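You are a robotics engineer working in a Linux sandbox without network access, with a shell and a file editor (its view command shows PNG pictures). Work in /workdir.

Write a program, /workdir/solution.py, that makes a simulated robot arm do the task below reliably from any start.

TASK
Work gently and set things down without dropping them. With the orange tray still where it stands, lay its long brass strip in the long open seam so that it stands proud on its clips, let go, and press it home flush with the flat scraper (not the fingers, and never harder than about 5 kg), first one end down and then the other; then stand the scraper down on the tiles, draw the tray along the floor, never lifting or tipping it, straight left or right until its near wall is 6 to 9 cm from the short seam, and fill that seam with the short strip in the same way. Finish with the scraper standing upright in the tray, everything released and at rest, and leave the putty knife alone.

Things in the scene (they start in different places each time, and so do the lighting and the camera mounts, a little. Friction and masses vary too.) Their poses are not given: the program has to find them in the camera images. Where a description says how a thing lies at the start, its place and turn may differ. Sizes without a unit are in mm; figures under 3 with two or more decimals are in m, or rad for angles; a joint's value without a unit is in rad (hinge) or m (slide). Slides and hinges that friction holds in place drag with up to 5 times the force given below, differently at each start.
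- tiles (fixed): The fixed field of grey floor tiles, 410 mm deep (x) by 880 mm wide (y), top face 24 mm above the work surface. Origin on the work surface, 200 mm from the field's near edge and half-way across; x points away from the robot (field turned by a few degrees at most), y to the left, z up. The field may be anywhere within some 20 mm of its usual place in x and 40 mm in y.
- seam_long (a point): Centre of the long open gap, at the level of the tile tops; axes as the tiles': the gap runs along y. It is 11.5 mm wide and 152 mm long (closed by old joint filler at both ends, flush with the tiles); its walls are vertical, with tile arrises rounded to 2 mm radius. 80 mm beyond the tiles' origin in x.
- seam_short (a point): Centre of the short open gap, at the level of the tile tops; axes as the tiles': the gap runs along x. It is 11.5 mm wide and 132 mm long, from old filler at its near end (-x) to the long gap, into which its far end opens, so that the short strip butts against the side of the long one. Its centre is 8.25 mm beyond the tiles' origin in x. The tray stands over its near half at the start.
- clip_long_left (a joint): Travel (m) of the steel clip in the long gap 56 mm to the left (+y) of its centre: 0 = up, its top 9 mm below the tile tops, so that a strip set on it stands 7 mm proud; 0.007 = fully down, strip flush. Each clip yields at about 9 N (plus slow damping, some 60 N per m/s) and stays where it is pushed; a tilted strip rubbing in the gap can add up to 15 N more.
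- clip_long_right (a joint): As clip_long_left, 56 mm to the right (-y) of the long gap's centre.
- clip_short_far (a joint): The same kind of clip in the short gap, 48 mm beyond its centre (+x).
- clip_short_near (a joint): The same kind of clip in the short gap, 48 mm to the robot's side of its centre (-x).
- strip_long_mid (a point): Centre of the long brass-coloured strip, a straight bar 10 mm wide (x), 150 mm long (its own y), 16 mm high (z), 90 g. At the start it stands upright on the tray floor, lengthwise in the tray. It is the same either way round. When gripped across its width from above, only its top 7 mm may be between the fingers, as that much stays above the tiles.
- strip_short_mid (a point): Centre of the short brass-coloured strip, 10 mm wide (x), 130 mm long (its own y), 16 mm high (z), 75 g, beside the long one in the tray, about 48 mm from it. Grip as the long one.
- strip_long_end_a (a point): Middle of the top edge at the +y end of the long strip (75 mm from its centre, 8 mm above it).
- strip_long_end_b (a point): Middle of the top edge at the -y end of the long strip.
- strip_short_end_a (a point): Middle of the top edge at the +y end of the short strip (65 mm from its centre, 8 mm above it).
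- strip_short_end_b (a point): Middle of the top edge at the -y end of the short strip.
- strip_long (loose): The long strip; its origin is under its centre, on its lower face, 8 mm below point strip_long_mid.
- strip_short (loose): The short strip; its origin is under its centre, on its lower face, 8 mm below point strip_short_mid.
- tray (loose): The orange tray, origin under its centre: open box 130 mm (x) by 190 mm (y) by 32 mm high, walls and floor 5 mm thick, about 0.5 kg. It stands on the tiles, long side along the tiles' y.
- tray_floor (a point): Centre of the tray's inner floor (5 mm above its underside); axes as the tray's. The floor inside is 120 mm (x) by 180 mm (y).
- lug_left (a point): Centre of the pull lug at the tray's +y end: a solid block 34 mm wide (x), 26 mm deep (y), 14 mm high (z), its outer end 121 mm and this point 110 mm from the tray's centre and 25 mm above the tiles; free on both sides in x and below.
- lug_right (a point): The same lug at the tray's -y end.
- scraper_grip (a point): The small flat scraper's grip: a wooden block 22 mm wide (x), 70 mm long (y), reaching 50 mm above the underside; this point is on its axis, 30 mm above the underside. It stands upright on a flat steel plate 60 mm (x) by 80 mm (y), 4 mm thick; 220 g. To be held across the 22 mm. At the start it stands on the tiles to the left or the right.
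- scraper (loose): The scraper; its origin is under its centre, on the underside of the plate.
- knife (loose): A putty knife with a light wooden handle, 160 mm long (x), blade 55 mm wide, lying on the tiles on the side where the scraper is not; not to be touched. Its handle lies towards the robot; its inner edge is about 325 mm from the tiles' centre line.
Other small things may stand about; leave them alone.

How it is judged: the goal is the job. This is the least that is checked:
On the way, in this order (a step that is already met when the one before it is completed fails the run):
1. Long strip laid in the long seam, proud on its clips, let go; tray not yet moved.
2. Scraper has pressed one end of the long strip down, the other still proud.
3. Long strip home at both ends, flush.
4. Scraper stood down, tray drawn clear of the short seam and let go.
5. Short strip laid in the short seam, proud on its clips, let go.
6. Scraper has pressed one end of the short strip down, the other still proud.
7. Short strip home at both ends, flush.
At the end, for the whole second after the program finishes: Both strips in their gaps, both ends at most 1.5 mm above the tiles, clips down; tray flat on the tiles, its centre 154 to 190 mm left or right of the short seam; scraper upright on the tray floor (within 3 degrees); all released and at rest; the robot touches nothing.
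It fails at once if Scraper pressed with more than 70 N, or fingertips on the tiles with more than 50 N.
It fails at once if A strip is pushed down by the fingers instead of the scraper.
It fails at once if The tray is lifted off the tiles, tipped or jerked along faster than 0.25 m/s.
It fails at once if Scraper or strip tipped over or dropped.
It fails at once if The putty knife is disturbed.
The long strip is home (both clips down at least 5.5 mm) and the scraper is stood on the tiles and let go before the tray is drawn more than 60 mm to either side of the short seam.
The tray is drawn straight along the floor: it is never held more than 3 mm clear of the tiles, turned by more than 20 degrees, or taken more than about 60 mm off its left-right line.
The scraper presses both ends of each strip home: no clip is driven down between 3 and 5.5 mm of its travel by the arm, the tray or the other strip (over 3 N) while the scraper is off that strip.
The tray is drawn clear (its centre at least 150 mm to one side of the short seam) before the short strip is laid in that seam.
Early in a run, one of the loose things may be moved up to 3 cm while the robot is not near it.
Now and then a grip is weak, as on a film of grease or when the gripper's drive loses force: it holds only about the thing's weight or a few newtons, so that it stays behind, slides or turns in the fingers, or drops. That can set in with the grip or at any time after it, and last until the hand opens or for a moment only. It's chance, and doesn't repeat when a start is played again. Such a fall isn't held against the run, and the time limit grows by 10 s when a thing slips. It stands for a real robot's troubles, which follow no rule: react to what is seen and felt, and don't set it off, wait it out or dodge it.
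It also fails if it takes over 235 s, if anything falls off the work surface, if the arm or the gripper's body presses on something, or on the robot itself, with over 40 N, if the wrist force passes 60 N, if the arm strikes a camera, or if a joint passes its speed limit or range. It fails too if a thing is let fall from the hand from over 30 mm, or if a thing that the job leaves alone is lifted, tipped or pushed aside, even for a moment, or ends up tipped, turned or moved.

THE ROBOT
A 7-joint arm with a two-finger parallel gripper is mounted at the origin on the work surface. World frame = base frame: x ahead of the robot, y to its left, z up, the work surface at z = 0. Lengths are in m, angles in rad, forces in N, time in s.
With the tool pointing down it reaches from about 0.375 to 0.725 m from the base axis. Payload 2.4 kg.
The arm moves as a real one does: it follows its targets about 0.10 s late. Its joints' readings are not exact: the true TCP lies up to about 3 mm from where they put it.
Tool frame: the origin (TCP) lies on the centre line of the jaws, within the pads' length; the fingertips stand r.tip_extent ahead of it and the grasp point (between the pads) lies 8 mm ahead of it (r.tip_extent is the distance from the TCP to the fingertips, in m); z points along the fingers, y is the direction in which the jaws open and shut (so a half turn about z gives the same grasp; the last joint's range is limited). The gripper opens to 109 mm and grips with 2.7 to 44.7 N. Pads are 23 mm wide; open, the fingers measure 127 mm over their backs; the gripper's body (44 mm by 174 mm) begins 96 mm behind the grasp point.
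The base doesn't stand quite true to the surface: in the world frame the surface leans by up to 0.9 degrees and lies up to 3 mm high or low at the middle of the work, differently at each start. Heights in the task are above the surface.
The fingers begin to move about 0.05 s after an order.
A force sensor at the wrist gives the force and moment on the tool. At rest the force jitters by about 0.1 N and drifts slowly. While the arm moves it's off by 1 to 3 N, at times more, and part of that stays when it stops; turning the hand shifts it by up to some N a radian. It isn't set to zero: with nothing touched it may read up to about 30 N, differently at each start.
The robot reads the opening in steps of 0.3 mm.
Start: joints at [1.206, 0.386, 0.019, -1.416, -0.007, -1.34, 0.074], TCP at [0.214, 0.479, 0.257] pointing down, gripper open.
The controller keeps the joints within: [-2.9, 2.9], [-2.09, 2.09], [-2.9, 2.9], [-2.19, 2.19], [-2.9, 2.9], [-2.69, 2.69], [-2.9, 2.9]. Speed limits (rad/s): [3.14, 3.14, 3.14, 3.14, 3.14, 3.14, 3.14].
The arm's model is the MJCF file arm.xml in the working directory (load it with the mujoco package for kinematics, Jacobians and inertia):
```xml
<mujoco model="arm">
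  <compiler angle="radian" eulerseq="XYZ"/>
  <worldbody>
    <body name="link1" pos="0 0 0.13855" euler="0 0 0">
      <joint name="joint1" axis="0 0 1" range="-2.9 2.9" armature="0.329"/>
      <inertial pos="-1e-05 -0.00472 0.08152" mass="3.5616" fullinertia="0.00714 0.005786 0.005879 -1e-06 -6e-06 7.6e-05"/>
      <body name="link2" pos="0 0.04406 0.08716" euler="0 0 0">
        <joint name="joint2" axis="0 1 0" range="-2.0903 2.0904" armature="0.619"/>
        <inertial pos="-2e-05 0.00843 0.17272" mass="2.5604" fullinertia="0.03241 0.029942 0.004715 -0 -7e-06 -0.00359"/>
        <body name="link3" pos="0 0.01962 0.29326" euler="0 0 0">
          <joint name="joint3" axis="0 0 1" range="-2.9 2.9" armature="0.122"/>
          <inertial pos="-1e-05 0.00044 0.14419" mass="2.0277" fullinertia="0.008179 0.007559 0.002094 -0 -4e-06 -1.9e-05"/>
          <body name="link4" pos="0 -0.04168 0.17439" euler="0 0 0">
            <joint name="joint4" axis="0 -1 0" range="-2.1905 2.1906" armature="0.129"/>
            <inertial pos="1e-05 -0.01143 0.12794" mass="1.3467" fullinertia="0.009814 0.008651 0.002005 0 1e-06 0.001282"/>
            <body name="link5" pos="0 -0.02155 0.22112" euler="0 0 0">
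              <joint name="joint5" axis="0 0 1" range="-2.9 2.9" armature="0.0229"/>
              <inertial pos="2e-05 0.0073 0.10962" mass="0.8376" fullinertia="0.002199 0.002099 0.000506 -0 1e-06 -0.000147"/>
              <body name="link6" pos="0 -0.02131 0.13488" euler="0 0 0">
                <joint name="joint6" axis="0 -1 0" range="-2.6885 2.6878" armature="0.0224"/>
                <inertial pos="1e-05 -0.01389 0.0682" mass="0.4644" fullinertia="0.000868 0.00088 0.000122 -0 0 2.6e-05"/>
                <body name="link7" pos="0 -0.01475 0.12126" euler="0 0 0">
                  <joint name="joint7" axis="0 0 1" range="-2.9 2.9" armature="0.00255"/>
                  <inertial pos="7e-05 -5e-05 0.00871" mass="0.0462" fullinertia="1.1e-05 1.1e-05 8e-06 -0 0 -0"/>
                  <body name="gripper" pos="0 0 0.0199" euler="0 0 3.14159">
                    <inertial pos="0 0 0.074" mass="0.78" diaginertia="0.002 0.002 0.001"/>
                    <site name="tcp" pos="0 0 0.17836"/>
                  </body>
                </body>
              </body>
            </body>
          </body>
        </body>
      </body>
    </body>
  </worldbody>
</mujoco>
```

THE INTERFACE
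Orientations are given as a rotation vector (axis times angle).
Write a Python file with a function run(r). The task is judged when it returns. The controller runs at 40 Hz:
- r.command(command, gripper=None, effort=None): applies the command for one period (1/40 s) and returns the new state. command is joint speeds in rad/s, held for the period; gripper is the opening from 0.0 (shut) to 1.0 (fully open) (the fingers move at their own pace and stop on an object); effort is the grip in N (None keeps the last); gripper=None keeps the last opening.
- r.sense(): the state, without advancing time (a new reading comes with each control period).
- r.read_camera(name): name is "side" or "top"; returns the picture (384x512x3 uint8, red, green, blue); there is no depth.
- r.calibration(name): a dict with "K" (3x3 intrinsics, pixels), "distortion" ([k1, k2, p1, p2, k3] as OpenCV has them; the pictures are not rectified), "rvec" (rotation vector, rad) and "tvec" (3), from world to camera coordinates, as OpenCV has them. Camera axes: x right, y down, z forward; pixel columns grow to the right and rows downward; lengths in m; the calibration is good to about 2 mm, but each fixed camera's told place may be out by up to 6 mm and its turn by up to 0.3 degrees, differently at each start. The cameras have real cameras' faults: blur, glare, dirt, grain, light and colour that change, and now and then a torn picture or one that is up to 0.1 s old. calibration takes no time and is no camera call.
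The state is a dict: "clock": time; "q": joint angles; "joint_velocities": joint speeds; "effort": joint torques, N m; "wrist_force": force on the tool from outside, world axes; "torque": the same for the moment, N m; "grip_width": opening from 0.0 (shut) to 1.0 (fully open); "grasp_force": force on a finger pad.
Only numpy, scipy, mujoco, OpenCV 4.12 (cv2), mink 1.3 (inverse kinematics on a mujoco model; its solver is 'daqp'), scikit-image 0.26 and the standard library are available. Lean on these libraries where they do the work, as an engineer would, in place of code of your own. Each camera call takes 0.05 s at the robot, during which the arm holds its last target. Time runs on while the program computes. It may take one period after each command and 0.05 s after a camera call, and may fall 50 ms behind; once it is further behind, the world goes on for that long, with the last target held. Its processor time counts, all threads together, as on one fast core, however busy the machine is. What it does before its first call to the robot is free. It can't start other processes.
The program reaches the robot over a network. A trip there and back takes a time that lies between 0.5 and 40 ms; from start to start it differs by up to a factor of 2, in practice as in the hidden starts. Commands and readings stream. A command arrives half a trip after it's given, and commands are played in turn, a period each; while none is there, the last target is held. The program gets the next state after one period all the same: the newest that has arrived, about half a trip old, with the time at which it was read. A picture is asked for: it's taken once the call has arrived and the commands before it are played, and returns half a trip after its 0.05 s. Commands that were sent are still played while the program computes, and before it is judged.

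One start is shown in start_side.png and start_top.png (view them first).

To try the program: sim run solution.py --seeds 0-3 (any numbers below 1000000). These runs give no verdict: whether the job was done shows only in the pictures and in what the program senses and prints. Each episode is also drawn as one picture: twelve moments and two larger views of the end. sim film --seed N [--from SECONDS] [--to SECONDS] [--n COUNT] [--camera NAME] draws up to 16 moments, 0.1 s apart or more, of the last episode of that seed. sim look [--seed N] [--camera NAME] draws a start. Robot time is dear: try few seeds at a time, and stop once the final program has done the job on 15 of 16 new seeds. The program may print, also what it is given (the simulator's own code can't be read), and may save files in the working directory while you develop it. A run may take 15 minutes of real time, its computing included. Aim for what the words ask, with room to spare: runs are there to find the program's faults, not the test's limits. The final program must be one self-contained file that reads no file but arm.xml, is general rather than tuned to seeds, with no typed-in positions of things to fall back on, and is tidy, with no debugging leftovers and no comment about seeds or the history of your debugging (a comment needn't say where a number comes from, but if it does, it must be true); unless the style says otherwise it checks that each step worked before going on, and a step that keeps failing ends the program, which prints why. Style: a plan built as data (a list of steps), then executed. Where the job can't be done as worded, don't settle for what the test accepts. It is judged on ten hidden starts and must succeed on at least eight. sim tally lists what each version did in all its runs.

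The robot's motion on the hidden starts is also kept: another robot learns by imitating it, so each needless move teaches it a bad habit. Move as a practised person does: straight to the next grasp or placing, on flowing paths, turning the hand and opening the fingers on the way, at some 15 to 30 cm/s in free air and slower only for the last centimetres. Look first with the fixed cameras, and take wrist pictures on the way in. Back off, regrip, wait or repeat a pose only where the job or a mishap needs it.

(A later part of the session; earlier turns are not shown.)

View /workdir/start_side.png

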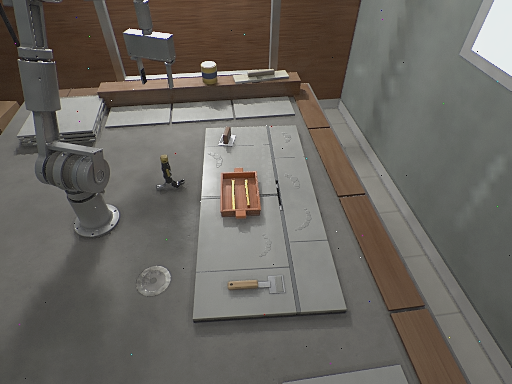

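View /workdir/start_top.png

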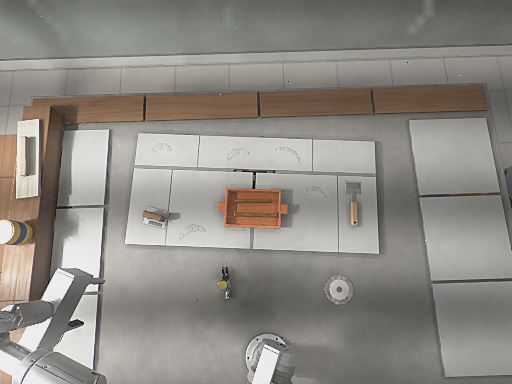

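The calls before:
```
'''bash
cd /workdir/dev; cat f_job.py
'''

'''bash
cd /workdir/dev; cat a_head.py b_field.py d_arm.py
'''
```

```text
# ---------------------------------------------------------------- the job

SCRAPER, TRAY = "scraper", "tray"


class Job:
    """What is known of the scene, and the skills that the plan is made of.
    A strip goes by the seam that it is meant for."""

    STRIP_OPENING, SCRAPER_OPENING, LUG_OPENING = 0.032, 0.046, 0.060
    BITE = 0.006        # how much of a strip's height is between the fingers
    PRESS_LIMIT = 44.0  # N
    TRAY_STOP = 0.172   # the tray's centre from the short seam: its wall is then 7 to 8 cm from it

    def __init__(self, r):
        self.r = r
        self.shift = np.zeros(3)   # from where the cameras see a thing to where the joints find it
        self.touches = []          # (x, y, height of the tiles as the joints read it)
        self.bite = self.BITE      # of the grip on the strip now held
        self.handling = None       # the thing last reached for
        self.at_hand = False       # whether it stands between the open fingers
        self.located = set()       # things that need no second look before they are taken
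        self.askew = set()         # things that may not stand level
        self.doubted = None        # a laid strip that may not be on its clips after all
        self.lost_at = None        # where the hand was when it lost track of a thing
        self.laid, self.pressed = set(), set()
        self.parked = self.drawn = self.stowed = False

        model = mujoco.MjModel.from_xml_path("arm.xml")
        for tries_left in (2, 1, 0):
            try:
                self.take_stock(model)
                break
            except Mishap:
                if not tries_left:
                    raise

    def take_stock(self, model):
        """Find the field and the things on it."""
        told = {}
        for name in ("top", "side"):
            c = self.r.calibration(name)
            told[name] = Camera(np.array(c["K"]), Rotation.from_rotvec(c["rvec"]).as_matrix(), np.array(c["tvec"]))
        images = {name: self.picture(name, 3) for name in told}
        field_R, field_origin, self.cameras = register(told, images)
        self.arm = Arm(self.r, model, field_R, field_origin)
        views = self.first_views = [self.view(name, images[name]) for name in told]
        self.tray = find_tray(views, np.add(SHORT.centre, (-SHORT.gap_length / 2, 0, 0)))
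        self.strips = find_both_strips(views, self.tray)
        self.scraper = self.scraper_in(views, [vec(0, s * 0.3, 0) for s in (1, -1)], 0.24)
        self.side = np.sign(self.scraper[1])  # the knife lies on the other one

    # -- seeing

    def picture(self, name, frames):
        return np.median([self.r.read_camera(name) for _ in range(frames)], 0).astype(np.float32)

    def view(self, name, image):
        camera = self.cameras[name]
        return View(camera, image, self.arm.shadow(camera, image.shape[:2]))

    def look(self, frames=1, names=("top", "side")):
        return [self.view(name, self.picture(name, frames)) for name in names]

    def scraper_in(self, views, places, reach):
        def allowed(x, y):
            return (x > FIELD_X[0]) & (x < FIELD_X[1]) & (np.abs(y) < FIELD_HALF_Y)
        views = [view.without_tray(self.tray) if self.drawn else view.without(tray_shape(*self.tray), 2)
                 for view in views]
        contrast, pose = max((find_scraper(views, place, reach, allowed) for place in places), key=lambda f: f[0])
        if contrast < WOOD_CONTRAST:
            raise Mishap("the scraper is not to be seen")
        return pose

    def strip_in(self, views, seam):
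        old = self.strips[seam]
        contrast, pose = find_strip([view.into(self.tray) for view in views], seam.strip_length, old[:3], 0.033,
                                    near_yaws(old[3], 12, 3))
        return pose if contrast > BRASS_CONTRAST / 2 else old

    def move_tray(self, pose):
        """The tray has moved, and the strips in it with it."""
        turn = pose[2] - self.tray[2]
        for strip in self.strips.values():
            if self.floor_at(strip):
                strip[:2] = pose[:2] + rot_z(turn)[:2, :2] @ (strip[:2] - self.tray[:2])
                strip[3] += turn
        self.tray = pose

    def look_again(self, thing):
        """See whether a thing is still where it was. If it seems to have moved, look harder."""
        for frames in (1, 3):
            views = self.look(frames)
            if thing == SCRAPER:
                # What the arm hides skews the estimate, so it is set against the first pictures, hidden alike.
                first = [a.only(b.clear) for a, b in zip(self.first_views, views)]
                was, now = (self.scraper_in(v, [self.scraper], 0.045) for v in (first, views))
                old, new = self.scraper, self.scraper + now - was
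            else:
                tray = find_tray(views, self.tray)
                print("tray", (tray - self.tray) * 1e3)
                if np.linalg.norm(tray[:2] - self.tray[:2]) > 0.004:
                    if frames == 1:
                        continue
                    self.move_tray(tray)
                old, new = self.strips[thing], self.strip_in(views, thing)
            across, along, _ = rot_z(-old[3]) @ (new - old)[:3]
            print("again", frames, (new - old)[:4] * 1e3)
            if abs(across) < 0.004 and abs(along) < 0.007 and abs(wrap_half(new[3] - old[3])) < 0.1:
                return
        old[:] = new

    # -- from what is seen to where the hand must go

    def level(self, point):
        """Height of the tiles here as the joints read it, and its uncertainty, from the touches so far."""
        def covariance(a, b):
            apart = np.linalg.norm(a[:, None] - b, axis=2)
            return 0.004 ** 2 + 0.006 ** 2 * a @ b.T + 0.0005 ** 2 * np.exp(-(apart / 0.15) ** 2)
        here, known = np.array([point[:2]]), np.reshape(self.touches, (-1, 3))
        link = covariance(here, known[:, :2])[0]
        weights = np.linalg.solve(covariance(known[:, :2], known[:, :2]) + 0.0003 ** 2 * np.eye(len(known)), link)
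        return weights @ known[:, 2], np.sqrt(covariance(here, here)[0, 0] - weights @ link)

    def spot(self, point, height):
        """Where the fingertips must go to be this high over a point that the cameras see."""
        return at_height(point, height + self.level(point)[0]) + self.shift

    def here(self):
        """The fingertips' place as the cameras would see it, and their height over the tiles."""
        return self.arm.tip - self.shift - UP * self.level(self.arm.tip)[0]

    def note_level(self, tip_height):
        """The fingertips touch at what should be this height. Tells whether that is believable."""
        believable = abs(self.here()[2] - tip_height) < 0.001 + 3 * self.level(self.arm.tip)[1]
        if believable:
            self.touches.append((*self.arm.tip[:2], self.arm.tip[2] - tip_height))
        return believable

    def floor_at(self, point):
        """Height of what a thing here stands on: the tray's floor or the tiles."""
        return TRAY_WALL if tray_shape(*self.tray)[0].distance(np.asarray(point)) == 0 else 0.0

    def go_over(self, goal, height, via=(), **how):
        """Rise to a height over the tiles, cross, and come down to the goal."""
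        start = self.arm.p
        z = height + max(self.level(start)[0], self.level(goal)[0])
        self.arm.glide([at_height(start, max(z, start[2])), *(at_height(v + self.shift, z) for v in via),
                        at_height(goal, max(z, goal[2])), goal], **how)

    def clear_place(self, near, size, yaw, thing):
        """The nearest place on the tiles where this thing, of this size, is in nothing's way."""
        obstacles = tray_shape(*self.tray)
        obstacles += [Box(np.array(s.centre), rot_z(s.heading), (s.gap_length, GAP_WIDTH, 0)) for s in (LONG, SHORT)
                      if len({(s, 1), (s, -1)} & self.pressed) < 2]
        if thing != SCRAPER:
            obstacles.append(Box(self.scraper[:3], rot_z(self.scraper[3]), PLATE_SIZE))
        outline = grid(np.linspace(-0.5, 0.5, 7) * size[0], np.linspace(-0.5, 0.5, 11) * size[1], 0).reshape(-1, 3)
        offsets = np.arange(-0.2, 0.201, 0.01)
        places = at_height(near, 0) + grid(offsets, offsets, 0).reshape(-1, 3)
        points = places[:, None] + outline @ rot_z(yaw).T
        x, y = points[..., 0], points[..., 1] * self.side
        free = ((clearance(obstacles, points) > 0.012) & (x > FIELD_X[0]) & (x < FIELD_X[1] - 0.03)
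                & (y < FIELD_HALF_Y) & (y > 0.05 - KNIFE_Y)).all(1)
        return places[np.where(free, np.linalg.norm(places - at_height(near, 0), axis=1), np.inf).argmin()]

    # -- strips

    def opening_for(self, seam):
        """As wide as the room beside the strip allows the fingers."""
        pose = self.strips[seam]
        obstacles = [wall for wall, _ in tray_walls(*self.tray)] + tray_shape(*self.tray)[1:]
        obstacles += [strip_shape(*other)[0] for s, other in self.strips.items() if s != seam and s not in self.laid]
        room = clearance(obstacles, pose[:3] + np.outer((-0.01, 0, 0.01), unit(pose[3] + np.pi / 2))).min()
        return float(np.clip(room - FINGER_SIZE[1] + STRIP_WIDTH / 2, 0.015, self.STRIP_OPENING))

    def take_strip(self, seam):
        arm, pose, self.handling = self.arm, self.strips[seam], seam
        yaw = arm.best_yaw((pose[3], pose), (seam.heading + np.pi / 2, seam.centre))
        if not self.at_hand and seam not in self.located:
            self.go_over(self.spot(pose, 0.052), 0.09, yaw=yaw, opening=self.opening_for(seam), clear=0.02, radius=0.08)
            arm.hold(0.075)
            self.look_again(seam)
            yaw += wrap_half(pose[3] - yaw)
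        floor, grip_height = self.floor_at(pose), pose[2] + STRIP_HEIGHT / 2 - self.BITE
        feel_floor = seam not in self.askew and self.level(pose)[1] > 0.001
        goal = self.spot(pose, floor + 0.009 if feel_floor else grip_height)
        how = dict(yaw=yaw, opening=self.opening_for(seam), end_speed=0.02 * feel_floor)
        if self.at_hand:
            arm.glide([goal], **how)
        elif seam in self.located:
            self.go_over(goal, 0.075, clear=0.045, **how)
        else:
            arm.glide([self.spot(pose, 0.038), goal], speed=0.08, radius=0.008, **how)
        self.at_hand = False
        self.located.discard(seam)
        if feel_floor:
            free = arm.touch(-UP, 0.02, 0.02)
            if free is None or not self.note_level(floor):
                raise Mishap("the fingers did not find the floor beside the strip")
            arm.ease_off(free)
            arm.glide([self.spot(pose, grip_height)])
        arm.settle(0.0007, 0.4)
        arm.grip(STRIP_WIDTH, 32)
        self.bite = pose[2] + STRIP_HEIGHT / 2 - self.here()[2]
        if seam in self.askew:
            arm.glide([arm.p + 0.03 * UP], speed=0.08)
            raise Mishap("it lay askew and has to be stood on the tiles first")

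    def lay_strip(self, seam):
        """Dip one end into the gap, slide it up to the filler, then lower the other end."""
        arm, along, across = self.arm, unit(seam.heading), unit(seam.heading + np.pi / 2)
        under, dip = STRIP_HEIGHT - self.bite, 0.009 / seam.strip_length
        turn = Rotation.from_rotvec(across * dip).as_matrix()
        lead = seam.strip_length / 2 * along - under * UP  # from the fingertips to the leading lower edge
        entry = seam.centre + (seam.gap_length / 2 - Fitting.INSET) * along
        # Low and unhurried, in case the strip slips.
        self.go_over(self.spot(entry, 0.008) - turn @ lead, 0.046 + under, speed=0.16, clear=0.035, radius=0.025,
                     yaw=arm.best_yaw((seam.heading + np.pi / 2, entry)), tilt=across * dip)
        arm.settle(0.001, 0.4)
        arm.require_firm()

        views = self.look(3, ("side",))
        middle = self.here() + turn @ UP * (STRIP_HEIGHT / 2 - under)
        seen = expected = np.r_[middle, seam.heading + np.pi / 2, dip, seam.strip_length]
        others = tray_shape(*self.tray) + strip_shape(*self.strips[SHORT if seam is LONG else LONG])
        views = [view.without(others) for view in views]
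        for _ in range(2):
            seen, contrast = fit(views, "brass yellow wood", strip_shape, seen, (0.004, 0.004, 0, 0, 0, 0))
        error = ((seen - expected)[:3] - seam.glint) * (contrast > BRASS_CONTRAST / 2)
        DBG.append([seam.name, expected, arm.tip.copy(), views, seen, self.shift.copy()])
        print("held", error * 1e3, contrast)
        self.shift -= across * (error @ across)

        fitting = Fitting(arm, seam, lead + along * (error @ along), dip)
        fitting.dip_in(self.spot(entry, 0))
        fitting.butt()
        fitting.lower(self.spot(seam.centre, under - CLIP_DEPTH)[2])
        print("seated", (arm.tip - self.spot(seam.centre, under - CLIP_DEPTH)) * 1e3, fitting.felt)
        if arm.weak:
            arm.release(0.024)
            raise Mishap("the grip went weak in the gap, so the strip must be looked at")
        self.shift += across * ((self.here() - seam.centre) @ across)
        self.note_level(under - CLIP_DEPTH)
        arm.release(0.024)
        self.mark_laid(seam)
        return f"on its clips, borne with {fitting.felt[2]:.1f} N"

    def mark_laid(self, seam):
        self.laid.add(seam)
        self.strips[seam] = np.r_[seam.centre[:2], -STRIP_HEIGHT / 2 + CLIP_TRAVEL, seam.heading + np.pi / 2, 0,
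                                  seam.strip_length]

    # -- the scraper

    def take_scraper(self, seam):
        """Grip it with the fingertips down on its plate, so that they bear on the plate in pressing."""
        arm, self.handling = self.arm, SCRAPER
        if not self.at_hand and SCRAPER not in self.located:
            self.look_again(SCRAPER)
        self.located.discard(SCRAPER)
        pose = self.scraper
        plate = self.floor_at(pose) + PLATE_SIZE[2]
        margin = 0.03 if SCRAPER in self.askew else 0.002 + 2.5 * self.level(pose)[1]
        if not self.at_hand:
            self.go_over(self.spot(pose, plate + margin), 0.09, opening=self.SCRAPER_OPENING, end_speed=0.018,
                         yaw=arm.best_yaw((pose[3], pose), (seam.heading, seam.centre)), clear=0.04, radius=0.035)
        self.at_hand, arm.opening = False, BLOCK_SIZE[0] + 0.010
        free = arm.touch(-UP, self.here()[2] - plate + 0.003 + 3 * self.level(pose)[1], 0.018)
        flat = free is not None and self.note_level(plate)
        if not (flat or SCRAPER in self.askew and self.here()[2] < plate + 0.03):
            raise Mishap("the fingers did not come down on the scraper's plate")
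        if free is not None:
            arm.ease_off(free)
        arm.grip(BLOCK_SIZE[0], 40)
        self.askew.discard(SCRAPER)
        if not flat:
            arm.glide([arm.p + 0.035 * UP], speed=0.08)
            raise Mishap("it was leaning on something and has to be stood flat first")

    def carry_scraper(self, place, height, **how):
        """Carry it low, round the tray where there is a way, and bring its plate to this height."""
        start, tray = at_height(self.here(), 0), tray_shape(*self.tray)
        corners = [at_height(self.tray, 0) + rot_z(self.tray[2]) @ vec(a * 0.125, b * 0.165, 0)
                   for a in (1, -1) for b in (1, -1)]

        def is_open(via):
            stops = [start, *via, at_height(place, 0)]
            way = np.vstack([np.linspace(a, b, 25) for a, b in zip(stops, stops[1:])])
            room = clearance(tray, way)
            return room.min() > max(min(0.058, room[0] - 0.002, room[-1] - 0.002), 0.04)

        corners.sort(key=lambda c: np.linalg.norm(c - start) + np.linalg.norm(c[:2] - place[:2]))
        ways = [via for via in [[]] + [[corner] for corner in corners] if is_open(via)]
        self.go_over(self.spot(place, height + PLATE_SIZE[2]), PLATE_SIZE[2] + (0.02 if ways else 0.046),
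                     ways[0] if ways else (), end_speed=0.015, radius=0.05 if ways else 0.018, clear=0.01, **how)
        self.arm.require_firm()

    def press(self, seam, end):
        """Press one end of a strip down until its clip bottoms."""
        arm, across = self.arm, unit(seam.heading + np.pi / 2)
        place = seam.centre + end * (seam.clip + 0.013) * unit(seam.heading)
        place = max((place + across * d for d in (0, 0.005, -0.005, 0.01, -0.01, 0.015, -0.015)),
                    key=lambda p: min(clearance(tray_shape(*self.tray), p), PLATE_SIZE[1] / 2 + 0.008))
        self.carry_scraper(place, CLIP_TRAVEL + 0.004, yaw=arm.best_yaw((seam.heading, place)))

        def proud():
            return self.here()[2] - PLATE_SIZE[2]

        free = arm.touch(-UP, proud() + 0.002, 0.015)
        touched = proud()
        if free is None or touched > CLIP_TRAVEL + 0.0025:
            self.doubted = None if arm.weak else seam
            raise Mishap(f"the scraper does not meet the {seam.name} strip at the height it should")
        # While the other end is up, the plate's inner edge rides on the sloping strip.
        home = 0.0009 if (seam, -end) in self.pressed else 0.002
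        heights, push = deque([np.inf] * 6, maxlen=6), 0.0
        while push < self.PRESS_LIMIT and proud() > -0.004:
            arm.step(arm.p - UP * (0.015 if push < 32 else 0.006) * DT)
            heights.append(proud())
            push = arm.force[2] - free[2]
            if heights[-1] < home and heights[0] - heights[-1] < 0.0004 and push > 18:
                break
        arm.ease_off(free)
        if not -0.003 < heights[-1] < home:
            self.doubted = None if arm.weak else seam
            raise Mishap(f"the {seam.name} strip's end did not go home")
        self.pressed.add((seam, end))
        if arm.weak:
            print("The grip went weak in pressing; taking a fresh one.")
            arm.release(BLOCK_SIZE[0] + 0.006)
            arm.grip(BLOCK_SIZE[0], 40)
        return f"from {touched * 1000:.1f} to {heights[-1] * 1000:.1f} mm proud, with {push:.0f} N"

    def stand_scraper(self, place):
        arm, floor = self.arm, self.floor_at(place)
        self.carry_scraper(place, floor + 0.004)
        free = arm.touch(-UP, 0.011, 0.015)
        if free is None or not self.note_level(floor + PLATE_SIZE[2]):
            raise Mishap("the scraper did not come down flat")
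        arm.ease_off(free)
        self.scraper = np.r_[self.here()[:2], floor, arm.yaw]
        self.located.add(SCRAPER)
        arm.release(BLOCK_SIZE[0] + 0.006)  # no wider while the fingertips can drag the plate

    def park_scraper(self):
        """Stand it beyond the long strip's end, on the side away from which the tray will be drawn."""
        self.stand_scraper(self.clear_place(vec(LONG_SEAM_X, -self.side * 0.135, 0), PLATE_SIZE, self.arm.yaw, SCRAPER))
        self.parked = True

    def stow_scraper(self):
        self.stand_scraper(at_height(self.tray, 0))
        self.stowed = True

    def withdraw(self):
        """Lift the hand clear of the scraper."""
        self.arm.glide([self.spot(self.here(), 0.09)], opening=self.SCRAPER_OPENING, clear=0.01)
        self.arm.hold(0.2)

    # -- the tray

    def draw_tray(self):
        """Pull it by the lug that is away from the knife, following the floor with no force up or down."""
        arm, self.handling = self.arm, TRAY
        if not self.at_hand:
            self.look_again(SHORT)
            self.located.add(SHORT)
            lug = at_height(self.tray, 0) + self.side * (LUG_Y + 0.009) * unit(self.tray[2] + np.pi / 2)
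            self.go_over(self.spot(lug, 0.014), 0.085, yaw=arm.best_yaw((self.tray[2], lug)),
                         opening=self.LUG_OPENING, clear=0.04, radius=0.035)
            arm.settle(0.001, 0.3)
        self.at_hand = False
        free = arm.resting_force()
        arm.grip(LUG_SIZE[0], 30)
        start, way = arm.p, vec(0, self.side * self.TRAY_STOP - self.tray[1], 0)
        way[2] = self.level(start + way)[0] - self.level(start)[0]
        duration = max(1.5 * np.linalg.norm(way) / 0.14, 0.6)
        clock, pace, give, pulled = 0.0, 1.0, 0.0, self.tray.copy()
        try:
            while clock < duration + 0.1 and pace > 0:
                clock, pace = clock + pace * DT, pace - 0.2 * arm.weak
                give += 0.002 * DT * (arm.force - free)[2]
                arm.step(start + way * smooth_step(clock / duration) + give * UP)
                if np.linalg.norm(arm.force - free) > 25:
                    raise Mishap("the tray is caught on something")
        finally:
            pulled[:2] += (arm.p - start)[:2]
            self.move_tray(pulled)
        slipped = arm.weak
        arm.release(self.LUG_OPENING)
        seen = find_tray(self.look(), self.tray)
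        print("drawn", (seen - self.tray) * 1e3, seen[1])
        if slipped or np.linalg.norm(seen[:2] - self.tray[:2]) > 0.004:
            seen = find_tray(self.look(3), self.tray)
            self.at_hand = np.linalg.norm(seen[:2] - self.tray[:2]) < 0.006
            self.move_tray(seen)
        if abs(self.tray[1] - self.side * self.TRAY_STOP) > 0.008:
            raise Mishap("the tray has not come far enough")
        self.at_hand, self.drawn = False, True
        return f"its near wall is {(abs(seen[1]) - TRAY_SIZE[1] / 2) * 100:.1f} cm from the short seam"

    # -- after a mishap

    def recover(self):
        """Get the hand empty, and find out where the thing it was handling is now."""
        arm, thing = self.arm, self.handling
        if arm.held_width and thing != TRAY:
            self.put_down(thing)
        elif thing in self.strips and arm.width < 0.006 and self.left_behind(thing):
            arm.release(self.opening_for(thing))
            self.at_hand = True
        elif not self.at_hand:
            arm.release(max(arm.width + 0.004, self.LUG_OPENING if thing == TRAY else 0.024))
        if self.doubted or not self.at_hand:
            self.survey({thing, self.doubted} - {None})
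            self.doubted = None

    def left_behind(self, seam):
        """Whether the strip can only have slipped back to where it was taken from."""
        rise = self.here() - self.strips[seam][:3]
        return seam not in self.askew and np.linalg.norm(rise[:2]) < 0.008 and 0.008 < rise[2] < 0.04

    def put_down(self, thing):
        """Set what is held down on the nearest clear floor, and let go."""
        arm, here, is_scraper = self.arm, self.here(), thing == SCRAPER
        size = PLATE_SIZE if is_scraper else (0.03, thing.strip_length)
        under = PLATE_SIZE[2] if is_scraper else STRIP_HEIGHT - self.bite
        places = [self.clear_place(here, size, arm.yaw, thing)]
        if is_scraper and SHORT in self.laid:
            places.append(at_height(self.tray, 0))
        elif not is_scraper and abs(wrap_half(arm.yaw - self.strips[thing][3])) < 0.06 and thing not in self.askew:
            places.append(at_height(self.strips[thing], 0))
        place = min(places, key=lambda p: np.linalg.norm(p[:2] - here[:2]))
        floor = self.floor_at(place)
        if np.linalg.norm(place[:2] - here[:2]) > 0.008:
            goal = self.spot(place, max(here[2], under + 0.018))
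            arm.glide([at_height(arm.p, max(arm.p[2], goal[2])), goal], speed=0.1, radius=0.008)
        else:
            arm.glide([arm.p], speed=0.05)
        free = arm.touch(-UP, self.here()[2] - floor - under + 0.001, 0.02, 1.0)
        if free is not None:
            arm.ease_off(free)
        here = self.here()
        too_high = here[2] - floor - under
        print("put down", here * 1e3, too_high * 1e3)
        if too_high > 0.002:  # it has slid down in the fingers, or one end has landed first
            arm.slacken()
            arm.touch(-UP, too_high - 0.002, 0.02, 12)
        if is_scraper:
            self.scraper, self.at_hand = np.r_[here[:2], floor, arm.yaw], too_high < 0.008
            self.stowed = self.at_hand and floor > 0 and len(self.pressed) == 4
            arm.release(BLOCK_SIZE[0] + 0.008)
        else:
            self.strips[thing] = np.r_[here[:2], floor + STRIP_HEIGHT / 2, arm.yaw, 0, thing.strip_length]
            self.askew.discard(thing)
            self.at_hand = True
            arm.release(self.opening_for(thing))

    def survey(self, things):
        """Take the hand out of the cameras' way and find these things afresh."""
        arm, self.at_hand = self.arm, False
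        near = self.lost_at = self.here() if self.lost_at is None else self.lost_at
        aside = vec(np.clip(near[0], -0.05, 0.05), near[1] + (0.22 if near[1] < 0.1 else -0.24), 0)
        self.go_over(self.spot(aside, 0.11), 0.11, clear=0.03, radius=0.05, opening=arm.width + 0.012)
        arm.hold(0.1)
        views = self.look(3)
        self.move_tray(find_tray(views, self.tray))
        if SCRAPER in things:
            self.scraper = self.scraper_in(views, [near], 0.14)
            self.located.add(SCRAPER)
            beside = tray_shape(*self.tray) + [strip_shape(*pose)[0] for pose in self.strips.values()]
            if clearance(beside, self.scraper) < 0.055:
                self.askew.add(SCRAPER)
        for seam in things & set(self.strips):
            self.find_strip_again(views, seam, seam.centre if seam in self.laid else near)
        self.lost_at = None

    def find_strip_again(self, views, seam, near):
        """The cameras tell where the strip is; the height of its top, felt with shut fingers, how it lies."""
        arm, other = self.arm, strip_shape(*self.strips[SHORT if seam is LONG else LONG])
        views = [view.without(other) for view in views]
        contrast, pose = find_lost_strip(views, seam.strip_length, near)
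        print("lost strip", pose * 1e3, contrast)
        if contrast < BRASS_CONTRAST:
            raise Mishap(f"the {seam.name} strip is not to be seen")
        self.go_over(self.spot(pose, pose[2] + 0.018), 0.08, yaw=arm.best_yaw((pose[3], pose)), opening=0.0,
                     end_speed=0.01, clear=0.02)
        free = arm.touch(-UP, pose[2] + 0.02, 0.01, 1.2)
        top, floor = self.here()[2], self.floor_at(pose)
        print("top", top * 1e3)
        if free is not None:
            arm.ease_off(free)
        arm.glide([arm.p + 0.005 * UP])
        pose[2] = top - STRIP_HEIGHT / 2
        pose = fit(views, "brass", strip_shape, pose, (0.004, 0.004, 0, 0.03, 0.05, 0))[0]
        offset = rot_z(-seam.heading) @ (pose[:3] - seam.centre)
        over_gap = abs(offset[1]) < 0.006 and abs(np.cos(pose[3] - seam.heading)) < 0.05
        if over_gap and abs(offset[0]) < 0.008 and top < CLIP_TRAVEL + 0.002:
            self.mark_laid(seam)
            return
        if top < floor + 0.005:
            raise Mishap(f"the {seam.name} strip is not where it was seen")
        if not over_gap and abs(top - floor - STRIP_WIDTH) < 0.002:
            raise Failure(f"the {seam.name} strip has fallen on its side, and this hand cannot stand it up")
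        self.laid.discard(seam)
        self.pressed -= {(seam, 1), (seam, -1)}
        self.askew.add(seam)
        if abs(top - floor - STRIP_HEIGHT) < 0.001 + 2.5 * self.level(pose)[1]:
            self.askew.discard(seam)
            pose[2], pose[4] = floor + STRIP_HEIGHT / 2, 0
        self.strips[seam], self.at_hand = pose, True
        arm.release(self.opening_for(seam))


# ---------------------------------------------------------------- the plan

@dataclass
class Step:
    name: str
    skill: Callable
    args: tuple = ()
    needless: Callable = lambda: False  # tells when there is nothing left for the step to do


def make_plan(job):
    def fill(seam, first_end, scraper_put_away):
        name = f"the {seam.name} strip"
        return [
            Step(f"take {name}", job.take_strip, (seam,), lambda: seam in job.laid),
            Step(f"lay {name}", job.lay_strip, (seam,), lambda: seam in job.laid),
            Step(f"take the scraper for {name}", job.take_scraper, (seam,), scraper_put_away),
            Step(f"press one end of {name}", job.press, (seam, first_end), lambda: (seam, first_end) in job.pressed),
            Step(f"press the other end of {name}", job.press, (seam, -first_end),
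                 lambda: (seam, -first_end) in job.pressed),
        ]

    return [
        *fill(LONG, -job.side, lambda: job.parked),
        Step("stand the scraper on the tiles", job.park_scraper, (), lambda: job.parked),
        Step("draw the tray aside", job.draw_tray, (), lambda: job.drawn),
        *fill(SHORT, -1, lambda: job.stowed),
        Step("stand the scraper in the tray", job.stow_scraper, (), lambda: job.stowed),
        Step("withdraw", job.withdraw),
    ]


def execute(job, plan, tries=5):
    """Work through the plan. After a mishap, recover and go through it again for what is left."""
    mishaps, steps = Counter(), plan
    while True:
        try:
            for step in steps:
                if not step.needless():
                    result = step.skill(*step.args)
                    print(f"{job.arm.state['clock']:5.1f} s  {step.name}: {result or 'ok'}")
            return
        except Mishap as mishap:
            print(f"{job.arm.state['clock']:5.1f} s  could not {step.name}: {mishap}")
            mishaps[step.name] += 1
            if mishaps[step.name] >= tries:
                raise Failure(f"could not {step.name} in {tries} tries: {mishap}") from mishap
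            if step in plan:
                steps = [Step(f"recover from trying to {step.name}", job.recover), *plan]


DBG = []


def run(r):
    try:
        job = Job(r)
        execute(job, make_plan(job))
        print("The job is done.")
    except (Failure, Mishap) as why:
        print(f"Stopped: {why}.")
```

```text
"""Lay two brass strips in the tile seams and press them home with the scraper.

The job is the list of steps in make_plan(); run() carries it out. Both cameras are registered to
the tile field, and all positions are in the field's frame (z = 0 on the tile tops). The cameras
bring the hand to within a few millimetres; heights and the ends of the gaps are found by touch.
"""
from collections import Counter, deque
from copy import copy
from dataclasses import dataclass
from itertools import product
from typing import Callable

import cv2
import mink
import mujoco
import numpy as np
from scipy import ndimage
from scipy.optimize import least_squares
from scipy.spatial.transform import Rotation
from scipy.special import expit

# Shapes of the things (m).
TILE_TOP = 0.024
FIELD_X, FIELD_HALF_Y = (-0.200, 0.210), 0.440
LONG_SEAM_X, GAP_WIDTH = 0.080, 0.0115
CROSS_JOINTS = ((0.300, np.arange(-0.17, 0.06, 0.04)), (0.210, (0.115, 0.150, 0.185)))  # |y|, x to look at
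CROSS_JOINT_WIDTH = 0.005
CLIP_DEPTH, CLIP_TRAVEL = 0.009, 0.007
STRIP_WIDTH, STRIP_HEIGHT = 0.010, 0.016
TRAY_SIZE, TRAY_WALL = (0.130, 0.190, 0.032), 0.005
LUG_SIZE, LUG_Y, LUG_Z = (0.034, 0.026, 0.014), 0.108, 0.025
PLATE_SIZE, BLOCK_SIZE = (0.060, 0.080, 0.004), (0.022, 0.070, 0.046)
KNIFE_Y = 0.325
FULL_OPENING, FINGER_SIZE = 0.109, (0.023, 0.009, 0.107)
PALM_SIZE = (0.044, 0.174, 0.075)

BRASS_CONTRAST, WOOD_CONTRAST = 0.035, 0.015  # the least that counts as seeing the thing

START_JOINTS = np.array([1.206, 0.386, 0.019, -1.416, -0.007, -1.340, 0.074])
DT = 1 / 40
UP = np.array([0.0, 0.0, 1.0])


@dataclass(frozen=True)
class Seam:
    name: str
    centre: tuple      # of the open gap
    heading: float     # from the centre to the end at which the strip is butted against the filler
    gap_length: float
    strip_length: float
    clip: float        # distance of the clips from the centre
    glint: tuple       # how far off the side camera sees the strip above it, as found by touch


LONG = Seam("long", (LONG_SEAM_X, 0, 0), -np.pi / 2, 0.152, 0.150, 0.056, (-0.0008, 0, 0))
SHORT = Seam("short", (0.00825, 0, 0), np.pi, 0.132, 0.130, 0.048, (0, 0.0011, 0))


class Failure(Exception):
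    """The job cannot go on."""


class Mishap(Exception):
    """A step did not work, but may be tried again."""


# ---------------------------------------------------------------- geometry

def rot_z(angle):
    return Rotation.from_rotvec([0, 0, angle]).as_matrix()


def rot_x(angle):
    return Rotation.from_rotvec([angle, 0, 0]).as_matrix()


def unit(angle):
    """Horizontal unit vector at this heading."""
    return np.array([np.cos(angle), np.sin(angle), 0.0])


def wrap_half(angle):
    """The equivalent angle within +-90 degrees, for things that are alike either way round."""
    return (angle + np.pi / 2) % np.pi - np.pi / 2


def vec(x, y, z):
    return np.array([x, y, z], float)


def at_height(point, z):
    return vec(point[0], point[1], z)


# ---------------------------------------------------------------- cameras and the tile field

class Camera:
    """A pinhole camera; R and t lead from the frame it is posed in to the camera's own."""

    def __init__(self, K, R, t):
        self.K, self.R, self.t = K, R, t
        self.centre = -R.T @ t

    def project(self, points):
        p = (points @ self.R.T + self.t) @ self.K.T
        return p[..., :2] / p[..., 2:]

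    def on_plane(self, pixels, z):
        rays = np.c_[pixels, np.ones(len(pixels))] @ np.linalg.inv(self.K).T @ self.R
        return self.centre + rays * ((z - self.centre[2]) / rays[:, 2:])

    def sample(self, image, points):
        """The picture's values at a 2-D array of points."""
        uv = self.project(points).astype(np.float32)
        return cv2.remap(image, uv[..., 0], uv[..., 1], cv2.INTER_LINEAR, borderMode=cv2.BORDER_REPLICATE)

    def nudged(self, shift, turn):
        R = self.R @ Rotation.from_rotvec(turn).as_matrix()
        return Camera(self.K, R, -R @ (self.centre + shift))

    def in_frame(self, R, origin):
        return Camera(self.K, self.R @ R, self.R @ origin + self.t)


def grid(xs, ys, z):
    x, y = np.meshgrid(xs, ys, indexing="ij")
    return np.stack([x, y, np.full_like(x, z)], -1)


def brightness(image):
    return image.mean(2) + 10


def orangeness(image):
    red, green, blue = cv2.split(image)
    return (red - green) / (red + green + blue + 30)


def fall(profile, step):
    """How steeply a brightness profile falls, as a share of its level."""
    sigma = 0.0018 / step
    return -ndimage.gaussian_filter1d(profile, sigma, order=1, mode="nearest") * sigma / profile.mean()


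def line_response(profile, width, step):
    """Peaks at the middle of a dark line of this width."""
    slope, i, half = fall(profile, step), np.arange(len(profile)), width / 2 / step
    return (np.interp(i - half, i, slope) - np.interp(i + half, i, slope)) / 2


def rough_field(camera, image):
    """Origin and heading of the tiles in the world, from the joints that run past the tray."""
    xs, ys = np.arange(0.3, 0.8, 0.004), np.arange(-0.25, 0.25, 0.004)
    plan = grid(xs, ys, TILE_TOP + TRAY_SIZE[2] / 2)
    orange = camera.sample(orangeness(image), plan)
    labels, count = ndimage.label(orange > 0.5 * np.percentile(orange, 95))
    if not count:
        raise Mishap("the tray is not to be seen")
    tray = plan[labels == 1 + np.argmax(np.bincount(labels.ravel())[1:])].mean(0)
    tray[2] = TILE_TOP
    grey, step, best = brightness(image), 0.002, (-np.inf,)
    xs = np.arange(0.07, 0.20, step)
    plan = grid(xs, np.arange(-0.36, 0.36, 0.006), 0)
    for heading in np.radians(np.arange(-9, 9.1, 0.5)):
        band = line_response(camera.sample(grey, plan @ rot_z(heading).T + tray).mean(1), GAP_WIDTH, step)
        best = max(best, (band.max(), heading, xs[band.argmax()]))
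    _, heading, x = best
    origin = tray + (x - LONG_SEAM_X) * unit(heading)
    ys = np.arange(-0.07, 0.07, step)
    plan = grid(np.r_[np.arange(-0.19, -0.14, 0.004), np.arange(0.03, 0.07, 0.004)], ys, 0)
    band = line_response(camera.sample(grey, plan @ rot_z(heading).T + origin).mean(0), GAP_WIDTH, step)
    return origin + ys[band.argmax()] * unit(heading + np.pi / 2), heading


def measure_marks(camera, grey, marks, reach):
    """Pixels at which short pieces of the field's joints and edges are seen, and which were clear."""
    step = 0.0005
    across = np.arange(-reach - 0.012, reach + 0.0121, step)
    inner = np.flatnonzero(np.abs(across) <= reach)
    pixels, seen = [], []
    for centre, normal, width in marks:
        along = np.linspace(-0.02, 0.02, 17)[:, None, None] * np.cross(normal, UP)
        profile = camera.sample(grey, centre + along + across[:, None] * normal).mean(0)
        response = line_response(profile, width, step) if width else fall(profile, step)
        i = inner[response[inner].argmax()]
        a, b, c = response[i - 1:i + 2]
        seen.append(b > 0.012 and b > max(a, c))
        offset = across[i] + (step * (a - c) / (2 * (a - 2 * b + c)) if seen[-1] else 0)
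        pixels.append(camera.project(centre + offset * normal))
    return np.array(pixels), np.array(seen)


def field_marks():
    """(centre, normal, width) of pieces of filled joint, and with no width, of the field's outer edge."""
    ex, ey = vec(1, 0, 0), vec(0, 1, 0)
    marks = [(vec(LONG_SEAM_X, s * y, 0), ex, GAP_WIDTH) for s in (1, -1) for y in np.arange(0.10, 0.42, 0.04)]
    marks += [(vec(x, 0, 0), ey, GAP_WIDTH) for x in (-0.175, -0.165, -0.155)]
    for y, xs in CROSS_JOINTS:
        marks += [(vec(x, s * y, 0), ey, CROSS_JOINT_WIDTH) for x in xs for s in (1, -1)]
    for y in np.arange(-0.4, 0.41, 0.08):
        marks += [(vec(FIELD_X[0], y, 0), -ex, 0), (vec(FIELD_X[1], y, 0), ex, 0)]
    for x in (-0.17, -0.12, -0.07, -0.02, 0.03, 0.13, 0.18):
        marks += [(vec(x, s * FIELD_HALF_Y, 0), s * ey, 0) for s in (1, -1)]
    return marks


def register(told, images):
    """Adjust the field's pose and the cameras' together. Returns the field's turn and origin
    in the world, and the cameras posed in the field's frame."""
    origin, heading = rough_field(told["top"], images["top"])
    marks = field_marks()
    centres, normals = (np.array([m[i] for m in marks]) for i in (0, 1))
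    noise = np.array([0.0004 if m[2] else 0.001 for m in marks])
    spread = np.r_[0.05, 0.05, 0.002, 0.007, 0.007, 0.1, np.tile([0.003] * 3 + [0.0022] * 3, len(told))]
    greys = {name: brightness(images[name]) for name in told}

    def unpack(x):
        x = (x * spread).reshape(-1, 2, 3)
        R, o = Rotation.from_rotvec(x[0, 1]).as_matrix() @ rot_z(heading), origin + x[0, 0]
        return R, o, {name: told[name].nudged(*d).in_frame(R, o) for name, d in zip(told, x[1:])}

    def misfit(x, found, slack):
        errors = []
        for name, camera in unpack(x)[2].items():
            pixels, seen = found[name]
            e = (((camera.on_plane(pixels, 0) - centres) * normals).sum(1) / (noise * slack))[seen]
            errors.append(np.sign(e) * np.sqrt(2 * np.log1p(e * e / 2)))
        return np.concatenate(errors + [x])

    x = np.zeros(len(spread))
    for reach, slack in ((0.018, 8), (0.006, 2), (0.004, 1)):
        found = {name: measure_marks(camera, greys[name], marks, reach) for name, camera in unpack(x)[2].items()}
        x = least_squares(misfit, x, args=(found, slack), method="lm", ftol=1e-3).x
    return unpack(x)


# ---------------------------------------------------------------- the arm

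def hand(yaw):
    """The hand pointing down, its jaws opening along this heading."""
    return np.column_stack([unit(yaw + np.pi / 2), unit(yaw), -UP])


def rounded(points, radius):
    """Closely spaced points along a polyline whose corners are rounded off."""
    points = [p for i, p in enumerate(points) if i == 0 or np.linalg.norm(p - points[i - 1]) > 1e-4]
    path, u = [points[0]], np.linspace(0, 1, 30)[:, None]
    for i in range(1, len(points) - 1):
        a, b, c = points[i - 1:i + 2]
        back, ahead = np.linalg.norm(a - b), np.linalg.norm(c - b)
        a = b + (a - b) * min(radius / back, 1 if i == 1 else 0.5)
        c = b + (c - b) * min(radius / ahead, 1 if i == len(points) - 2 else 0.5)
        path += list((1 - u) ** 2 * a + 2 * u * (1 - u) * b + u ** 2 * c)
    path = np.array(path + [points[-1]])
    along = np.r_[0, np.cumsum(np.linalg.norm(np.diff(path, axis=0), axis=1))]
    s = np.linspace(0, along[-1] + 1e-6, max(int(along[-1] / 0.0005), 12))
    return s, np.column_stack([np.interp(s, along, column) for column in path.T])


def smooth_step(u):
    u = np.clip(u, 0, 1)
    return u * u * (3 - 2 * u)


class Arm:
    """Moves the fingertips in the field's frame. p and R are the pose that was last commanded."""

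    SPEED, ACCELERATION, TURN_RATE = 0.28, 0.7, 1.5

    def __init__(self, r, model, field_R, field_origin):
        self.r, self.model, self.field_R, self.field_origin = r, model, field_R, field_origin
        self.data = mujoco.MjData(model)
        self.state = r.sense()
        # The first reading lies somewhere in the joints' play; the controller's target is the start pose.
        self.ik = mink.Configuration(model, self.state["q"] + np.clip(START_JOINTS - self.state["q"], -0.004, 0.004))
        self.reach = mink.FrameTask("tcp", "site", position_cost=1.0, orientation_cost=0.3)
        self.elbow = mink.PostureTask(model, cost=[0, 0, 0.01, 0, 0, 0, 0], gain=0.01)
        self.elbow.set_target(np.zeros(7))
        self.sent = self.ik.q.copy()
        self.forces, self.tips = deque(maxlen=14), deque(maxlen=14)
        self.opening, self.effort = None, None
        self.held_width, self.firm_force, self.weak = None, None, False  # of the grip, while there is one
        self.read()
        self.p, self.R = self.tip.copy(), self.tip_R.copy()
        self.yaw = np.arctan2(self.R[1, 1], self.R[0, 1])

    def read(self):
        self.data.qpos[:] = self.state["q"]
        mujoco.mj_kinematics(self.model, self.data)
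        self.tip_R = self.field_R.T @ self.data.site_xmat[0].reshape(3, 3)
        tcp = (self.data.site_xpos[0] - self.field_origin) @ self.field_R
        self.tip = tcp + self.r.tip_extent * self.tip_R[:, 2]
        self.force = self.state["wrist_force"] @ self.field_R
        self.width = self.state["grip_width"] * FULL_OPENING
        self.forces.append(self.force)
        self.tips.append(self.tip)

    def step(self, p=None, R=None):
        """One control period."""
        self.p, self.R = self.p if p is None else p, self.R if R is None else R
        tcp = self.field_R @ (self.p - self.r.tip_extent * self.R[:, 2]) + self.field_origin
        self.reach.set_target(mink.SE3.from_rotation_and_translation(mink.SO3.from_matrix(self.field_R @ self.R), tcp))
        for _ in range(2):
            self.ik.integrate_inplace(mink.solve_ik(self.ik, [self.reach, self.elbow], DT, "daqp", 1e-7), DT)
        speeds = np.clip((self.ik.q - self.sent) / DT, -2.4, 2.4)
        self.sent = self.sent + speeds * DT
        opening = None if self.opening is None else self.opening / FULL_OPENING
        self.state = self.r.command(speeds, opening, self.effort)
        self.read()
        if self.held_width and self.width < self.held_width - 0.004:
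            self.held_width = None
            raise Mishap("it slipped out of the fingers")
        if self.held_width and self.state["grasp_force"] < self.firm_force:
            self.weak = True

    def hold(self, seconds):
        for _ in range(round(seconds / DT)):
            self.step()

    def settle(self, tolerance=0.0005, patience=0.8):
        """Wait until the hand has arrived."""
        for _ in range(round(patience / DT)):
            if np.linalg.norm(np.array(self.tips)[-3:] - self.p, axis=1).max() < tolerance:
                return
            self.step()

    def best_yaw(self, *stops):
        """The heading for the first of some stops (heading, place): of the half turns that the last
        joint can reach, the one that makes for the least turning over them all."""
        def options(heading, place):
            x, y, _ = self.field_R @ at_height(place, 0) + self.field_origin
            neutral = np.arctan2(y, x) - np.arctan2(self.field_R[1, 0], self.field_R[0, 0]) - np.pi / 2
            return [h for h in wrap_half(heading) + np.pi * np.arange(-2, 2) if abs(h - neutral) < 2.65]
        routes = product(*(options(*stop) for stop in stops))
        return min(routes, key=lambda route: np.abs(np.diff([self.yaw, *route])).sum())[0]

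    def glide(self, points, yaw=None, tilt=None, speed=SPEED, end_speed=0.0, radius=0.04, clear=0.0, opening=None):
        """Flow through these points, slowly at both ends. The hand turns to the heading and tilt
        and the fingers go to the opening on the way, but not within `clear` of either end.
        It brakes if the grip goes weak, and stops if it meets something."""
        s, path = rounded([self.p] + list(points), radius)
        ds, length = s[1], s[-1]
        yaw0, tilt0 = self.yaw, Rotation.from_matrix(self.R @ hand(self.yaw).T).as_rotvec()
        yaw, tilt = yaw0 if yaw is None else yaw, np.zeros(3) if tilt is None else tilt
        clear = min(clear, length / 4)
        share = smooth_step((s - clear) / (length - 2 * clear))
        turn = (abs(yaw - yaw0) + 4 * np.linalg.norm(tilt - tilt0)) * np.gradient(share, ds)
        bend = np.linalg.norm(np.gradient(np.gradient(path, ds, axis=0), ds, axis=0), axis=1)
        bend = ndimage.uniform_filter1d(bend, 9)
        v = np.minimum.reduce([np.full_like(s, speed), self.TURN_RATE / (turn + 1e-9),
                               np.sqrt(1.3 * self.ACCELERATION / (bend + 1e-9)),
                               0.03 + 7 * s, max(end_speed, 0.025) + 3.5 * (length - s)])
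        v[0], v[-1] = 0.002, max(end_speed, 0.002)
        gain = 2 * self.ACCELERATION * s
        v = np.sqrt(np.minimum(np.minimum.accumulate(v ** 2 - gain) + gain,
                               np.minimum.accumulate((v ** 2 + gain)[::-1])[::-1] - gain))
        times = np.r_[0, np.cumsum(2 * ds / (v[1:] + v[:-1]))]
        ticks = max(int(np.ceil(times[-1] / DT)), 2)
        clock, pace, before, was_weak = 0.0, 1.0, self.force, self.weak
        while clock < ticks:
            if self.weak and not was_weak:
                pace -= 0.25
                if pace <= 0:
                    raise Mishap("the grip went weak")
            clock += pace
            at = np.interp(clock / ticks * times[-1], times, s)
            u = np.interp(at, s, share)
            self.yaw = yaw0 + u * (yaw - yaw0)
            if opening is not None and at >= (min(clear, 0.008) if opening > self.width else clear):
                self.opening = opening
            self.step(np.array([np.interp(at, s, column) for column in path.T]),
                      Rotation.from_rotvec(tilt0 + u * (tilt - tilt0)).as_matrix() @ hand(self.yaw))
            if at < 0.008:
                before = self.force
            elif np.linalg.norm(np.array(self.forces)[-2:] - before, axis=1).min() > 12:
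                self.step(self.tips[-4])
                self.hold(0.2)
                raise Mishap("the hand met something on its way")

    def resting_force(self):
        return np.median(np.array(self.forces)[-6:], 0)

    def touch(self, direction, distance, speed, threshold=1.5):
        """Creep until the hand is stopped by something, for at most this distance (as the joints
        read it). Returns the force felt just before the contact, or None if there was none."""
        start, free = self.p.copy(), None
        if (self.tips[-1] - self.tips[-3]) @ direction < 0.5 * speed * DT:  # from rest: earlier forces are no guide
            self.hold(0.1)
            self.forces.extend([self.force] * self.forces.maxlen)
        while (self.tip - start) @ direction < distance and (self.p - start) @ direction < distance + 0.008:
            calm = np.median(np.array(self.forces)[-14:-4], 0) if free is None else free
            felt = (calm - np.array(self.forces)[-2:]) @ direction
            stalled = (self.tips[-1] - self.tips[-3]) @ direction < 1.2 * speed * DT
            if (felt.min() > threshold and stalled) or felt.min() > threshold + 4:
                return calm
            free = calm if felt[-1] > 0.5 * threshold and stalled else None
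            self.step(self.p + direction * speed * DT)
        return None

    def ease_off(self, free):
        """Stop pushing down: rise until the force is back near what it was in free air."""
        self.step(at_height(self.p, max(self.p[2], self.tip[2] - 0.004)))
        for _ in range(20):
            if self.force[2] - free[2] < 3 or self.p[2] > self.tip[2] + 0.0012:
                break
            self.step(self.p + UP * 0.035 * DT)

    def grip(self, width, effort):
        """Shut the fingers on a thing of this width; if the grip feels weak, take a fresh one."""
        for _ in range(3):
            self.opening, self.effort, widths = 0.0, effort, []
            while len(widths) < 60 and (len(widths) < 8 or widths[-4] - widths[-1] > 0.0002):
                self.step()
                widths.append(self.width)
            if abs(self.width - width) > 0.0035:
                raise Mishap(f"the fingers shut to {self.width * 1000:.0f} mm, not {width * 1000:.0f}")
            if self.state["grasp_force"] > 0.8 * effort:
                self.held_width, self.firm_force = self.width, 0.8 * effort
                return
            print("The grip feels weak; taking a fresh one.")
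            self.release(width + 0.006)
        raise Mishap("the grip stays weak")

    def slacken(self):
        """Hold on only lightly, so that the thing can swivel in the fingers."""
        self.effort, self.firm_force = 5, 0

    def require_firm(self):
        if self.weak:
            raise Mishap("the grip went weak")

    def release(self, opening):
        self.opening, self.held_width, self.weak = opening, None, False
        for _ in range(40):
            self.step()
            if self.width > opening - 0.003:
                break

    def shadow(self, camera, shape):
        """Mask of the pixels that the arm does not hide."""
        clear = np.ones(shape, np.uint8)
        joints = (self.data.xpos[1:] - self.field_origin) @ self.field_R
        links = list(zip(joints, joints[1:], (0.08, 0.10, 0.09, 0.075, 0.065, 0.05, 0.035)))
        for joint, reach, radius in ((3, 0.09, 0.075), (5, 0.045, 0.045)):  # the elbow's and wrist's motors stand out
            links.append((joints[joint], joints[joint] - reach * self.data.xaxis[joint] @ self.field_R, radius))
        for a, b, radius in links:
            for centre in np.linspace(a, b, 8):
                size = radius * camera.K[0, 0] / max((camera.R @ centre + camera.t)[2], 0.1)
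                cv2.circle(clear, tuple(map(int, camera.project(centre))), int(size), 0, -1)
        back, jaw = -self.tip_R[:, 2], self.tip_R[:, 1]
        parts = [(self.tip + back * (FINGER_SIZE[2] + PALM_SIZE[2] / 2), np.add(PALM_SIZE, 0.008))]
        parts += [(self.tip + back * FINGER_SIZE[2] / 2 + s * jaw * (self.width + FINGER_SIZE[1]) / 2,
                   np.add(FINGER_SIZE, (0.008, 0.004, 0.002))) for s in (1, -1)]
        for centre, size in parts:
            Box(centre, self.tip_R, size).paint(camera, clear, 0)
        return clear
```

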